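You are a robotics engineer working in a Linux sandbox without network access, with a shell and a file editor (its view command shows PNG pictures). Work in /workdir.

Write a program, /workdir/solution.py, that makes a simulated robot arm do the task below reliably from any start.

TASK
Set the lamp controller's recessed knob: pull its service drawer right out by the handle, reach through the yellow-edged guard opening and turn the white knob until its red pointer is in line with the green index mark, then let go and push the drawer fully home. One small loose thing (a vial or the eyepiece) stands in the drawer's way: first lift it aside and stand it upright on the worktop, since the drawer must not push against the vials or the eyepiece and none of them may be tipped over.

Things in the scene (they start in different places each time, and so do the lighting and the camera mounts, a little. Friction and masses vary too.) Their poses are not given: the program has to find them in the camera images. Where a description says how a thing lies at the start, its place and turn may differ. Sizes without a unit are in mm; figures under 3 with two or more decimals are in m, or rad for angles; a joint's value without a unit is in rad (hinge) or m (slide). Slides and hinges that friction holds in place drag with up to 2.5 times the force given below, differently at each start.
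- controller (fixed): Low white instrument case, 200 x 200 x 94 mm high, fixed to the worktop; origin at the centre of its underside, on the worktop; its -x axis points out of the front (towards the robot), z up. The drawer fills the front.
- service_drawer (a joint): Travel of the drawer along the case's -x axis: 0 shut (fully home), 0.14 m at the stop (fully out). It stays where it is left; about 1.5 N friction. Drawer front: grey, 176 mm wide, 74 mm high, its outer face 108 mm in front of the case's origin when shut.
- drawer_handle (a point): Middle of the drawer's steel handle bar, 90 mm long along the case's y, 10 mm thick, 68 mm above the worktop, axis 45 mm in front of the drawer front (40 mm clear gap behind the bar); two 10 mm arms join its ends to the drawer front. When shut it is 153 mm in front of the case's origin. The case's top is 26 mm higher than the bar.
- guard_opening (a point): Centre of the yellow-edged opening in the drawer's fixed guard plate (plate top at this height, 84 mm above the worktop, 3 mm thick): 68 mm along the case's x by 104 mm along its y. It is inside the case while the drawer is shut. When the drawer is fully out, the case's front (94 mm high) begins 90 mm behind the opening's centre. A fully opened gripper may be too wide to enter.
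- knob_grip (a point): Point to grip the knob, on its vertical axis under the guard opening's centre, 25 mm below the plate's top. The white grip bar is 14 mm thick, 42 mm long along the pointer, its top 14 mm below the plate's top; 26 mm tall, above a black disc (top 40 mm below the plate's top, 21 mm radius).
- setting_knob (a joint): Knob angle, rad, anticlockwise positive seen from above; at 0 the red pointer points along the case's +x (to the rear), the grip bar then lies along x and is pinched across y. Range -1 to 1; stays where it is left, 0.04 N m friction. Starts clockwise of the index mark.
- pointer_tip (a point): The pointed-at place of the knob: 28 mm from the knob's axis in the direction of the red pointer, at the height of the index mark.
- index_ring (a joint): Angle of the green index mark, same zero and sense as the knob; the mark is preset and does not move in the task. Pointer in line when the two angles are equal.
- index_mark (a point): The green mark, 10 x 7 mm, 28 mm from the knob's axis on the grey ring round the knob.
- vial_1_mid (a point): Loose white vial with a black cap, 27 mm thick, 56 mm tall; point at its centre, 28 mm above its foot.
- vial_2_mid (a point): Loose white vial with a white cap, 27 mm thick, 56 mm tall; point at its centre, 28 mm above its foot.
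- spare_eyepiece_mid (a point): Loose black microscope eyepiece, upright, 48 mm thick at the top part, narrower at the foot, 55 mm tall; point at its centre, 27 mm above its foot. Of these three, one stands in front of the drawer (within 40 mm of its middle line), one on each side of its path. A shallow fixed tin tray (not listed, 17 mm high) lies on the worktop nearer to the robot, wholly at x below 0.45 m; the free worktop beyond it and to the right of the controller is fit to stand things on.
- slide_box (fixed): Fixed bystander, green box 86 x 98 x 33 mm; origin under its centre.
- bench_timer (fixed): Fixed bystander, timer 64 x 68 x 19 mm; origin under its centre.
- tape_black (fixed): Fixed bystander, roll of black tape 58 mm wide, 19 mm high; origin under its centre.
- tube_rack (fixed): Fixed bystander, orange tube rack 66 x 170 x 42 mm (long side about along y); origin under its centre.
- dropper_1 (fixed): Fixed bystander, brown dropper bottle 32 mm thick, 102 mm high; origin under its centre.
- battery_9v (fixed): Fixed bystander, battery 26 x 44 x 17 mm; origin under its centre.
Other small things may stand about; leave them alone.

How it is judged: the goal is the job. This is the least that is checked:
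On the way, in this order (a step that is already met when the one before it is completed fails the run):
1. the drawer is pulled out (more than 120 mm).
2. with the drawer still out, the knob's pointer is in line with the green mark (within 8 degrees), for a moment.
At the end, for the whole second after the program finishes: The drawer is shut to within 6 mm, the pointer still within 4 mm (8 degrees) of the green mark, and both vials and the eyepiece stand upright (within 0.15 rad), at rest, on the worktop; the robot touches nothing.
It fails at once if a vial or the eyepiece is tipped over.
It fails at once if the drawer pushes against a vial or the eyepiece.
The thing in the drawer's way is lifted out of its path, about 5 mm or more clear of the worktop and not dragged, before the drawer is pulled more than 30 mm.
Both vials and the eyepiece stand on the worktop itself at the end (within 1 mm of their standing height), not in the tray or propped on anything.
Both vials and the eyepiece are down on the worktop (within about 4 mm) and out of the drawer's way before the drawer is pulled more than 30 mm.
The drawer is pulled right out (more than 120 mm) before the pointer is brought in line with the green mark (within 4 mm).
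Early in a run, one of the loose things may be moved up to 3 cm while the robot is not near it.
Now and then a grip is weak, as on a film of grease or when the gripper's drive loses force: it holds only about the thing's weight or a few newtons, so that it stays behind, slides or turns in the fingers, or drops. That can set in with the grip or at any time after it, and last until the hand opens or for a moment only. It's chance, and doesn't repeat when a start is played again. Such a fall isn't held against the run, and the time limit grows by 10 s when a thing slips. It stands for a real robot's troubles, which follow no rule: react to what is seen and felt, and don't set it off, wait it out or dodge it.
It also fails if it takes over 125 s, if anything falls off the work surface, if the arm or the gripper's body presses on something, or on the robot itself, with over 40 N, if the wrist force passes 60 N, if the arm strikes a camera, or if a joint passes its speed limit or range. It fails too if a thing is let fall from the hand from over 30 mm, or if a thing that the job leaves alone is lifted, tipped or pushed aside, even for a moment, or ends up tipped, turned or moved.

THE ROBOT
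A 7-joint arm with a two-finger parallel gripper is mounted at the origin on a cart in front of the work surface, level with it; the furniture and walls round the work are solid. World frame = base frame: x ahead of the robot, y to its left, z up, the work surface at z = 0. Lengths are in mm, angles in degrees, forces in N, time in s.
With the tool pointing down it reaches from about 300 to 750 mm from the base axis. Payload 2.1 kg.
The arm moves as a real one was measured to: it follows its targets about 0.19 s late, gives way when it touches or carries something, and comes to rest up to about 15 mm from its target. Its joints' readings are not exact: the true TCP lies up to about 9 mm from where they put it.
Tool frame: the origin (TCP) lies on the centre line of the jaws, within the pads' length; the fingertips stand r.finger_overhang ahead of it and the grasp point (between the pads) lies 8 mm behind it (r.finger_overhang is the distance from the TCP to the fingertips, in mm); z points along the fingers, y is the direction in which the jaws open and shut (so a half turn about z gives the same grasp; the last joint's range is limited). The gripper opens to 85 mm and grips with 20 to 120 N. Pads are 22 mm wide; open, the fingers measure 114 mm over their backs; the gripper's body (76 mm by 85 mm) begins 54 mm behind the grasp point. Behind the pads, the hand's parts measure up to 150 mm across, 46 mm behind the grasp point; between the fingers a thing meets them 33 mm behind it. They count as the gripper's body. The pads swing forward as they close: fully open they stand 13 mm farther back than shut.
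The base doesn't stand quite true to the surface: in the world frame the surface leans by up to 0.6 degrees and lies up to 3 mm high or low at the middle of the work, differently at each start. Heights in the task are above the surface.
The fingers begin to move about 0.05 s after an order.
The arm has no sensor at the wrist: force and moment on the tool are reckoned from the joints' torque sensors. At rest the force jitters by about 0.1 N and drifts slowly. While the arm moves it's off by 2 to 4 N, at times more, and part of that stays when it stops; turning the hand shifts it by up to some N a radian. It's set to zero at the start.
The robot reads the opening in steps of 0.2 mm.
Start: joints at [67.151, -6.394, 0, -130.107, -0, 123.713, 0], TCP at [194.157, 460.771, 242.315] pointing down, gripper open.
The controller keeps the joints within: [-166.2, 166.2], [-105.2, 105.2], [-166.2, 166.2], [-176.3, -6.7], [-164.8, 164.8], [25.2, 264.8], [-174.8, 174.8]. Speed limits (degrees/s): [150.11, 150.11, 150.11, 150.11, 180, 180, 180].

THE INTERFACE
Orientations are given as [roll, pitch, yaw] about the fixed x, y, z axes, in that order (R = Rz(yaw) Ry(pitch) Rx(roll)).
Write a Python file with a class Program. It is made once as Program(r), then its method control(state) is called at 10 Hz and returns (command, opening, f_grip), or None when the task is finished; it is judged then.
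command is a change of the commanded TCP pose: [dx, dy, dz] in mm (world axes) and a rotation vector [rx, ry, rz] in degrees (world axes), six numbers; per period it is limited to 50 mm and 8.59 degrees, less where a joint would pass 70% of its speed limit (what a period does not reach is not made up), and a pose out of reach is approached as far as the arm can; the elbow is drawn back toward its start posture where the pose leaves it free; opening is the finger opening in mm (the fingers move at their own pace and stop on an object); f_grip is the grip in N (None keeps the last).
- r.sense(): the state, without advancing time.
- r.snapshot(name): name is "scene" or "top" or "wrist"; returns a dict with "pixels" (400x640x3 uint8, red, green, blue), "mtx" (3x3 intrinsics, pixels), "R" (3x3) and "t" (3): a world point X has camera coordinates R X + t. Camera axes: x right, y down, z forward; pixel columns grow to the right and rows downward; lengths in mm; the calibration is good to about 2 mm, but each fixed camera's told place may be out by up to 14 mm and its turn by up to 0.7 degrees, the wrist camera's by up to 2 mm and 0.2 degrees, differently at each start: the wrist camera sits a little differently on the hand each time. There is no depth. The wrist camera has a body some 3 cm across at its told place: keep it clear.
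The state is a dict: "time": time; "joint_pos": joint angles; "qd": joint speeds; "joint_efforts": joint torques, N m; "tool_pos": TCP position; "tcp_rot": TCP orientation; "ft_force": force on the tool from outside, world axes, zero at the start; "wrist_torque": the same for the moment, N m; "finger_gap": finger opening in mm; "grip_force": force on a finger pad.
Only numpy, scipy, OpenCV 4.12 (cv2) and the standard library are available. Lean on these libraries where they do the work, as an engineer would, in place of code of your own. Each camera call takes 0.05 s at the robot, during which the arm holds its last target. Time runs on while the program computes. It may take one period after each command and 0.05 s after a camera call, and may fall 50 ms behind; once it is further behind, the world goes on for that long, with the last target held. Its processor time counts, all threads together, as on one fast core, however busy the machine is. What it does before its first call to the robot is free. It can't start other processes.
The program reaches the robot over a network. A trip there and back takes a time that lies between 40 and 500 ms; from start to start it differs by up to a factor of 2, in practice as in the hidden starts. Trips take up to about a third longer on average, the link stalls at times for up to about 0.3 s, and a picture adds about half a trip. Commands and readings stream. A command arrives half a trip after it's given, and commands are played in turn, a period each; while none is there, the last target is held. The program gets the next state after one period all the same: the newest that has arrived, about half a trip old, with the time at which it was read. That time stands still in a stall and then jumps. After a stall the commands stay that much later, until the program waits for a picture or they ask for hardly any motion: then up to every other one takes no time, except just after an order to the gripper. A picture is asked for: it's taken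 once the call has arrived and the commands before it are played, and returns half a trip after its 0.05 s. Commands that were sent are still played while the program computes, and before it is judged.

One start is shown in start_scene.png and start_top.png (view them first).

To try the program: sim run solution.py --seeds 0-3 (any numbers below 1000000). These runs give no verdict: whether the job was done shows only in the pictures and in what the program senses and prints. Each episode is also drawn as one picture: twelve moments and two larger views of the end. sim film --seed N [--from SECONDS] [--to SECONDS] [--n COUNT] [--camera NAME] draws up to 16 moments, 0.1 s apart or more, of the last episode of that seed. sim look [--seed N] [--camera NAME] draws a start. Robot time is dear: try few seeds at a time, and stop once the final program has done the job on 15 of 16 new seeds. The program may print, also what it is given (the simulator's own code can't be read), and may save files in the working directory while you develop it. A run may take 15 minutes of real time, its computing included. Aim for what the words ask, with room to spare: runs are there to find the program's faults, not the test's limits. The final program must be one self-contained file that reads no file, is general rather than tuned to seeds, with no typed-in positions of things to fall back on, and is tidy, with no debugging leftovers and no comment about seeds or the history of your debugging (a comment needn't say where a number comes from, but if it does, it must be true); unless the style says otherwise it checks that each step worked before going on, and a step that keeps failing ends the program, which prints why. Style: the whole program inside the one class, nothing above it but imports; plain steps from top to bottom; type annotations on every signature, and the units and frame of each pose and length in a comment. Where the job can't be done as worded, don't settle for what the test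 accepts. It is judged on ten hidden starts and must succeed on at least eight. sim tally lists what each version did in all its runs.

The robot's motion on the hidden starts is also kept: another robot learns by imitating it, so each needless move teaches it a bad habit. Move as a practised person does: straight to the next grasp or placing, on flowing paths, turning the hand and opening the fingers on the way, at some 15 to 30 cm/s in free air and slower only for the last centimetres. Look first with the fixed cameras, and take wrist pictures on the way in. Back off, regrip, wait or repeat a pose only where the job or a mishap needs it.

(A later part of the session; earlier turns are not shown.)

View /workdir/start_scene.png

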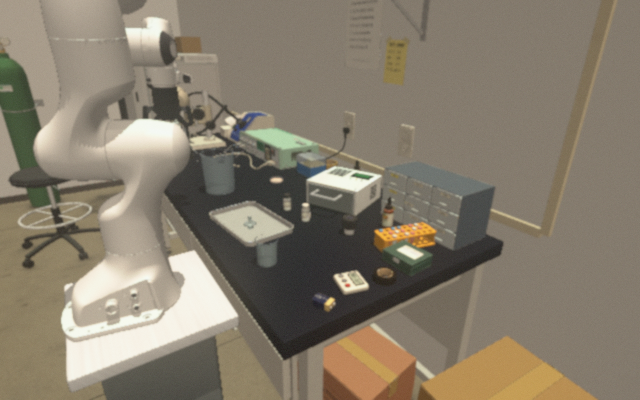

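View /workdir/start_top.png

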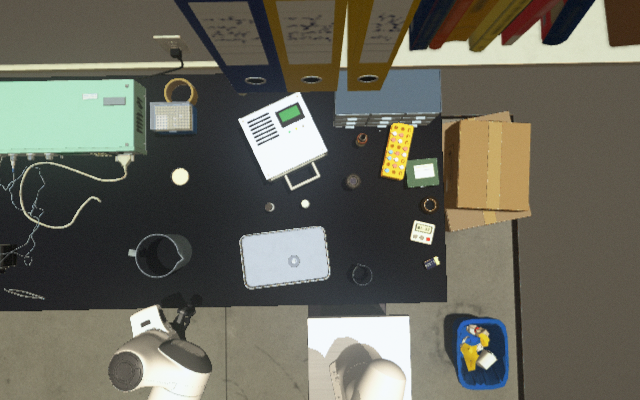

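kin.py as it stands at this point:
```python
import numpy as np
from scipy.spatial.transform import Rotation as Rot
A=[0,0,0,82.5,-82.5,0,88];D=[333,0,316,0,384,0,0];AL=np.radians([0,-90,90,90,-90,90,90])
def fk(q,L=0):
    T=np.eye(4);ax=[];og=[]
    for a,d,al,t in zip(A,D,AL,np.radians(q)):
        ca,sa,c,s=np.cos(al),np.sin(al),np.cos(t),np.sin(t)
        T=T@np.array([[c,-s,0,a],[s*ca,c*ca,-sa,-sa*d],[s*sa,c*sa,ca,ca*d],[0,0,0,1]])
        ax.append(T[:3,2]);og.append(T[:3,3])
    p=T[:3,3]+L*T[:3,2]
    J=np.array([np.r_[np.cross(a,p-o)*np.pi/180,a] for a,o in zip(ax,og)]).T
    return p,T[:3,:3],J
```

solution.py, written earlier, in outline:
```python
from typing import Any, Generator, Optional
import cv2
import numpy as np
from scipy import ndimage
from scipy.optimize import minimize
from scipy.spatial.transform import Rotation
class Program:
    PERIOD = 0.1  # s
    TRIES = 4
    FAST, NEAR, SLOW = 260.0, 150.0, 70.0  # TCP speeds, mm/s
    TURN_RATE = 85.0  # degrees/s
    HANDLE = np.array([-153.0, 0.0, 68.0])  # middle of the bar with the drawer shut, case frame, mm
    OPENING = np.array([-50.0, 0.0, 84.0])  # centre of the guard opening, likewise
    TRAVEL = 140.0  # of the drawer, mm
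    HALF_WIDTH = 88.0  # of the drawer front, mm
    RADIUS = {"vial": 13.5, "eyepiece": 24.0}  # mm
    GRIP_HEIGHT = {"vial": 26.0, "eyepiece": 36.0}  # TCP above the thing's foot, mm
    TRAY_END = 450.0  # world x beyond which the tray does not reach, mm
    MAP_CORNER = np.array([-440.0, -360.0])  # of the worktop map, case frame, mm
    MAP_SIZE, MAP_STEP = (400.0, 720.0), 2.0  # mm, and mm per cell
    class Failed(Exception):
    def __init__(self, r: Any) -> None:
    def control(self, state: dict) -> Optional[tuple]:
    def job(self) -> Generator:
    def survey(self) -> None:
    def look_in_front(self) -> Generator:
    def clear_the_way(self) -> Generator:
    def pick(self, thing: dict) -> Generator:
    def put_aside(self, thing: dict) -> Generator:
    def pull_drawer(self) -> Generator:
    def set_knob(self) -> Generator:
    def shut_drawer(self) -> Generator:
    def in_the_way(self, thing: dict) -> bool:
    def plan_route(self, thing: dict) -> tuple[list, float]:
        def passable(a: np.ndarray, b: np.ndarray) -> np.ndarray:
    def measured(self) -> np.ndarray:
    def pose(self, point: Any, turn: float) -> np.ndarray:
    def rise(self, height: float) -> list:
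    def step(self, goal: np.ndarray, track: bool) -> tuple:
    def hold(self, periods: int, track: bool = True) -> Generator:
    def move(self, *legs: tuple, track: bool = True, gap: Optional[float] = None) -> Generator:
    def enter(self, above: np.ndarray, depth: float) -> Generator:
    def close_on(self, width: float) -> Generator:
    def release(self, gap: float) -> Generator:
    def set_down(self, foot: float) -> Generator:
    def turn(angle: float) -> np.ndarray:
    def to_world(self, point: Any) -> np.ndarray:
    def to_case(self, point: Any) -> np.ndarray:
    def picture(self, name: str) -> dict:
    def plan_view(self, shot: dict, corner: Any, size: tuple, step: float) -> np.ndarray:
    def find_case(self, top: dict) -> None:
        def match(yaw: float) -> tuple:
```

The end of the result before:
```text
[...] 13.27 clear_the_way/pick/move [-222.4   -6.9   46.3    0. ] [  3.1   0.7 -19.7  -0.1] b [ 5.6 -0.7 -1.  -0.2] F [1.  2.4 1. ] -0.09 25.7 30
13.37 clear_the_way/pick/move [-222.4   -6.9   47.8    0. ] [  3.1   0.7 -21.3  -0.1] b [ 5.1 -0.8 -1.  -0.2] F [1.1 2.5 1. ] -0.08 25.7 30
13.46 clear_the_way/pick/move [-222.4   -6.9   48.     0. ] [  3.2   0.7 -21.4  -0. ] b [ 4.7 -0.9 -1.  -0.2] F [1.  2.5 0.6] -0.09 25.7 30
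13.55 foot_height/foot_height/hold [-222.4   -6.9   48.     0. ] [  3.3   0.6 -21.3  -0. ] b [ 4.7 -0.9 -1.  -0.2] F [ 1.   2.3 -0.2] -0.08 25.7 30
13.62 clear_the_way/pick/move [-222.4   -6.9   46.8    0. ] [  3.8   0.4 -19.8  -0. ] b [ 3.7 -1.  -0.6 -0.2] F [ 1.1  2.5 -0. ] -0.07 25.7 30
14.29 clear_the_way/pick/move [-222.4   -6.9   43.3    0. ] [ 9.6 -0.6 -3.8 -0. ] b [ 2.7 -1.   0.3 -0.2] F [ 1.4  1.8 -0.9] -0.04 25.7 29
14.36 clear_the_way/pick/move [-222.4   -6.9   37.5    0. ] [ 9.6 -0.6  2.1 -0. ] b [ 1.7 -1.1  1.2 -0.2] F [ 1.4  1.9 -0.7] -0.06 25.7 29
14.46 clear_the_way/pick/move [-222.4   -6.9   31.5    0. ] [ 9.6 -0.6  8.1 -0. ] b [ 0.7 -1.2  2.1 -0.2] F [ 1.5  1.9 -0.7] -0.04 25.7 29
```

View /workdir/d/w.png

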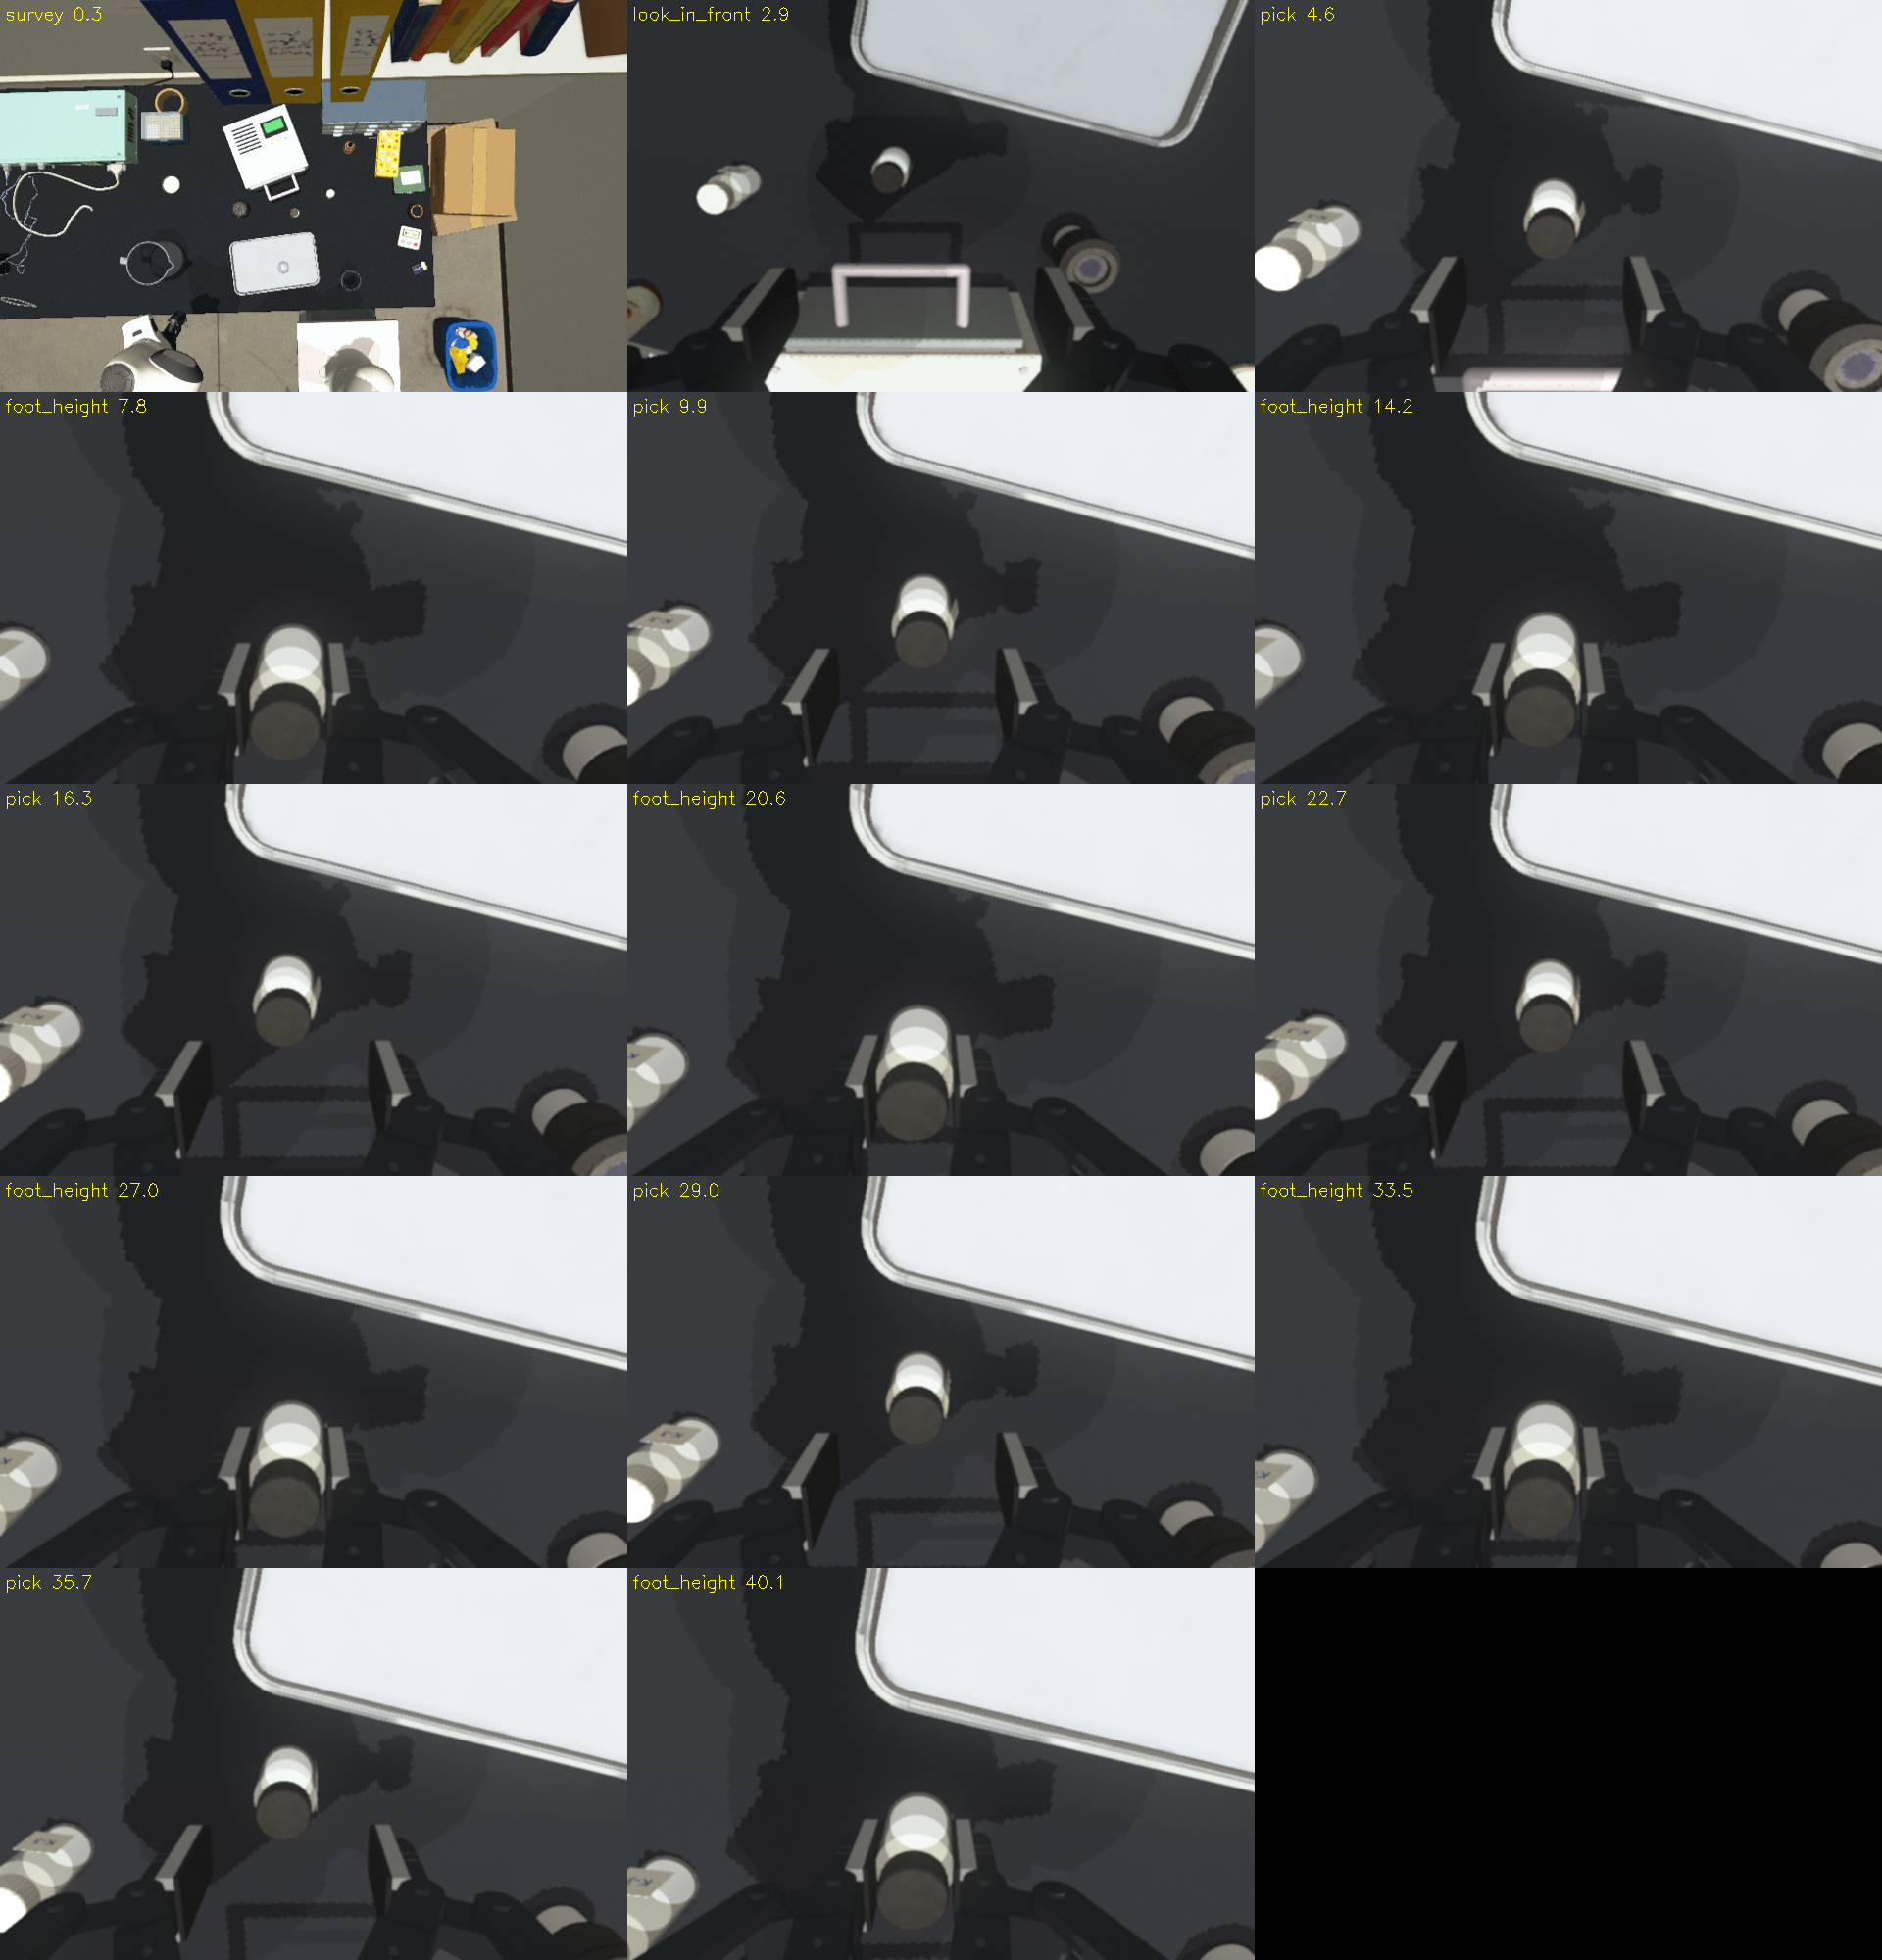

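```bash
cd /workdir; cat > idn.py <<'E'
from kin import *
import pickle,glob,sys
from scipy.optimize import least_squares
import cv2
np.set_printoptions(precision=2,suppress=True,linewidth=200)
def load(f):
    L,P=pickle.load(open(f,'rb'))
    cmd=[l['cmd'] if 'cmd' in l else l['goal']+l['bias'] for l in L]
    t=np.array([l['time'] for l in L]); q=np.array([l['joint_pos'] for l in L]); qs=[]
    for i,c in enumerate(cmd):
        x=q[min(i+5,len(q)-1)].copy(); k=[0,1,3,4,5,6]
        for _ in range(4):
            p,R,J=fk(x,269.4); e=np.r_[c[:3]-p,(Rot.from_euler('xyz',[180,0,c[3]],True)*Rot.from_matrix(R).inv()).as_rotvec(True)]
            x[k]+=np.linalg.solve(J[:,k],e)
        qs.append(x)
    brk=[0]+[i for i in range(1,len(t)) if t[i]-t[i-1]>.38]+[len(t)]
    # send time of each command on the state's clock
    ts=np.zeros(len(t))
    brk=[0]+[b-1 for b in brk[1:-1] if b>1]+[len(t)]
    for a,b in zip(brk,brk[1:]):
        i=np.arange(a,b); ts[a:b]=np.percentile(t[a+1:b]-.1*i[1:],80)+.1*i
    return t,q,ts,np.array(qs)
def sim(p,d,j,delay):
    t,q,ts,qs=d; c,g,tau=p; T=np.arange(0,t[-1]+.1,.02); idx=np.clip(np.searchsorted(ts+delay,T)-1,0,None)
    u=np.interp(T,ts+delay,qs[:,j]) 
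    for a in np.where(np.diff(ts)>.2)[0]:
        m=(T>ts[a]+delay)&(T<ts[a+1]+delay-.1); u[m]=qs[a,j]
    x=q[0,j];o=[]
    for v in u:
        e=v+g-x; e=e-min(max(e,-c),c); x+=e*(1-np.exp(-.02/tau)); o.append(x)
    return np.interp(t,T,o)-q[:,j]
D_=[load(f) for f in sorted(glob.glob('d/e_*'))+['d/r_2188349.pkl']]
pickle.dump(D_,open('d/id.pkl','wb'))
for d in D_:
    m=d[0]>3
    r=least_squares(lambda x:np.concatenate([sim(x[1+3*k:4+3*k],d,j,x[0])[m] for k,j in enumerate((1,3,5))]),[.4]+[.7,0,.1]*3,loss='soft_l1',f_scale=.2,diff_step=1e-2)
    print(r.x,np.median(np.abs(r.fun.reshape(3,-1)),1),r.fun.reshape(3,-1).std(1))
    for j in (0,4,6):
        r2=least_squares(lambda x:sim(x,d,j,r.x[0])[m],[.5,0.01,.1],loss='soft_l1',f_scale=.2); print('  ',j,r2.x,np.median(np.abs(r2.fun)))
    dl=r.x[0]
import matplotlib; matplotlib.use('Agg'); import matplotlib.pyplot as pl
f,ax=pl.subplots(6,1,figsize=(18,16)); d=D_[2]
for k,j in enumerate((1,3,5)):
    for dd,a in ((D_[2],ax[k]),(D_[0],ax[3+k])):
        a.plot(dd[0],dd[1][:,j],'.-');a.plot(dd[2]+dl,dd[3][:,j]);a.set_xlim(2,22)
pl.tight_layout();pl.savefig('d/m.png')
E
python3 idn.py
```

```text
[ 0.52  0.87  0.5   0.09  0.71 -0.21  0.12  1.17  0.42  0.12] [0.13 0.18 0.11] [0.28 0.29 0.17]
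   0 [ 0.01 -0.06  0.  ] 0.04133399308282115
   4 [ 0.52 -0.32  0.75] 0.049123631513569625
   6 [0.85 0.37 0.06] 0.005372905848814669
[ 0.59  0.87  0.48  0.08  0.9  -0.34  0.15  1.25  0.52  0.11] [0.14 0.13 0.09] [0.32 0.26 0.14]
   0 [ 0.05 -0.13  0.  ] 0.0543515766681697
   4 [ 0.96 -0.35  0.  ] 0.008755487508150972
   6 [0.84 0.51 0.13] 0.042548013236306303
[ 0.56  0.99  0.37  0.    0.53 -0.14  0.05  1.15  0.29  0.07] [0.16 0.14 0.09] [0.34 0.18 0.19]
   0 [ 0.28 -0.21  0.  ] 0.0791361495670202
   4 [ 1.16 -0.47  0.28] 0.06473190969480491
   6 [ 0.5  -0.1   1.06] 0.04148133017477207
/workdir/idn.py:30: RuntimeWarning: overflow encountered in scalar add
  e=v+g-x; e=e-min(max(e,-c),c); x+=e*(1-np.exp(-.02/tau)); o.append(x)
/workdir/idn.py:30: RuntimeWarning: overflow encountered in scalar multiply
  e=v+g-x; e=e-min(max(e,-c),c); x+=e*(1-np.exp(-.02/tau)); o.append(x)
scipy/optimize/_lsq/least_squares.py:235: RuntimeWarning: overflow encountered in square
  z = (f / f_scale) ** 2
Traceback (most recent call last):
  File "/workdir/idn.py", line 41, in <module>
    import matplotlib; matplotlib.use('Agg'); import matplotlib.pyplot as pl
    ^^^^^^^^^^^^^^^^^
ModuleNotFoundError: No module named 'matplotlib'
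```

```bash
cd /workdir; cat > an5.py <<'E'
import pickle,sys,numpy as np,cv2
from solution import Program
np.set_printoptions(precision=2,suppress=True,linewidth=200)
L,P=pickle.load(open('d/r_2188349.pkl','rb'))
class R:
    def sense(s): return s.c['st']
    def snapshot(s,n): return s.c
r=R(); r.c=P[0]; p=Program(r); p.origin=P[2]['origin'];p.yaw=P[2]['yaw']; print(p.origin)
out=[]
for k in (0,1):
  rays=[]
  for i in (1,2):
    r.c=P[i]; s=p.picture('wrist'); f=p.to_world(P[2]['things'][k]['foot'])
    b=max(((*p.search(s,p.ring(f+[0,0,56],rad,0),5)[::-1],rad) for rad in np.arange(10,13,.25)),key=lambda a:a[0]); print(k,i,b)
    c=f+[0,0,56]+b[1]; d=c-s['eye']; rays.append((s['eye'],d/np.linalg.norm(d)))
  A=sum(np.eye(3)-np.outer(d,d) for e,d in rays); B=sum((np.eye(3)-np.outer(d,d))@e for e,d in rays); print(p.to_case(np.linalg.solve(A,B)))
for i in (1,2,3,5):
    r.c=P[i]; s=p.picture('wrist'); im=cv2.resize((s['tones']*16).astype(np.uint8)[...,::-1],None,fx=4,fy=4,interpolation=cv2.INTER_CUBIC)
    f=p.to_world(P[min(i+1,3) if i<3 else i]['things'][1]['foot'])
    if i>2: f=np.r_[P[i]['st']['tool_pos']]-[0,0,27]; sh,_=p.search(s,p.thing_outline(s,'vial',f),12); f=f+sh; print(sh@p.turn(p.yaw),_)
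    o=p.thing_outline(s,'vial',f); u=(o[:,:3]@s['R'].T+s['t'])@s['mtx'].T; u=u[:,:2]/u[:,2:]
    for a in u: cv2.circle(im,tuple((a*4+1.5).astype(int).tolist()),2,(0,0,255),-1)
    c=(u.mean(0)*4).astype(int); out.append(im[max(0,c[1]-330):,c[0]-220:c[0]+220][:660]); out[-1]=cv2.copyMakeBorder(out[-1],0,660-len(out[-1]),0,0,0)
cv2.imwrite('d/m.png',np.hstack(out))
E
python3 an5.py
```

View /workdir/d/m.png

```text
[707.19 232.75   3.84]
0 1 (np.float32(2.8832824), array([-0.2,  0.2,  0. ]), np.float64(11.25))
0 2 (np.float32(2.507554), array([-3. ,  2.2,  0. ]), np.float64(11.25))
[-198.32 -141.19   43.87]
1 1 (np.float32(2.0940964), array([-0.6,  0.6,  0. ]), np.float64(11.25))
1 2 (np.float32(2.101661), array([-3.8,  0.6,  0. ]), np.float64(11.25))
[-216.13   -8.62   43.85]
[3.93 0.26 0.  ] 1.6661333
[-3.04 -0.16  0.  ] 1.7211733
```

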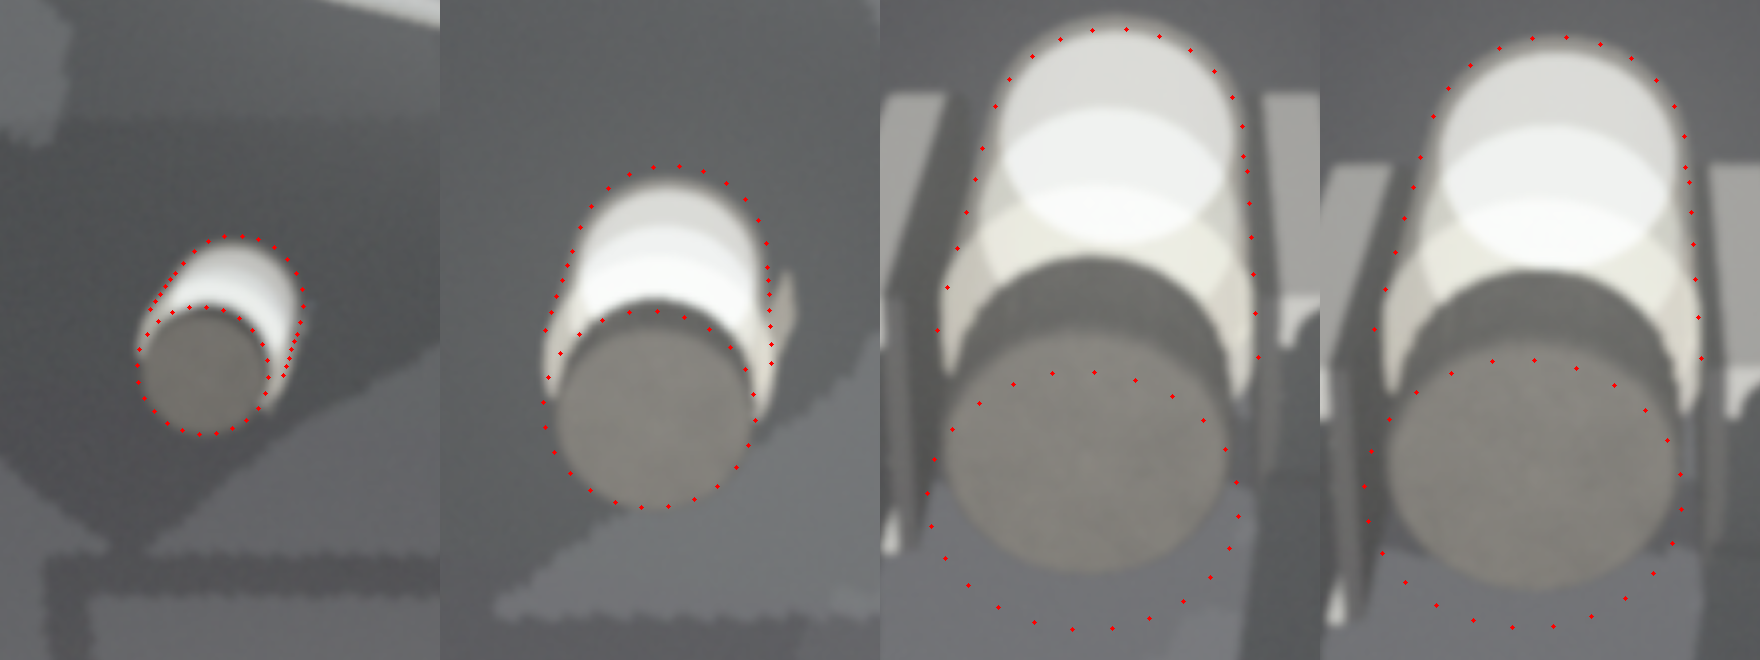

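```bash
cd /workdir; cat > an6.py <<'E'
exec(open('an5.py').read().split("out=[]")[0])
r.c=P[1]; s=p.picture('wrist'); im=cv2.resize((s['tones']*16).astype(np.uint8)[...,::-1],None,fx=5,fy=5,interpolation=cv2.INTER_CUBIC)
def dr(X,col):
    u=(X@s['R'].T+s['t'])@s['mtx'].T; u=u[:,:2]/u[:,2:]
    for a in u: cv2.circle(im,tuple((a*5+2).astype(int).tolist()),2,col,-1)
dr(p.handle_outline(s)[:,:3],(0,0,255))
for a,b in [([-100,-100,94],[-100,100,94]),([-100,-100,94],[-60,-100,94]),([-100,100,94],[-60,100,94]),([-100,-100,0],[-100,-100,94]),([-100,100,0],[-100,100,94]),([-108,-88,10],[-108,-88,84]),([-108,88,10],[-108,88,84]),([-108,-88,84],[-108,88,84])]:
    dr(p.to_world(np.linspace(a,b,20)),(255,0,0))
cv2.imwrite('d/m.png',im[1200:,550:2300])
E
python3 an6.py
```

View /workdir/d/m.png

```text
[707.19 232.75   3.84]
```

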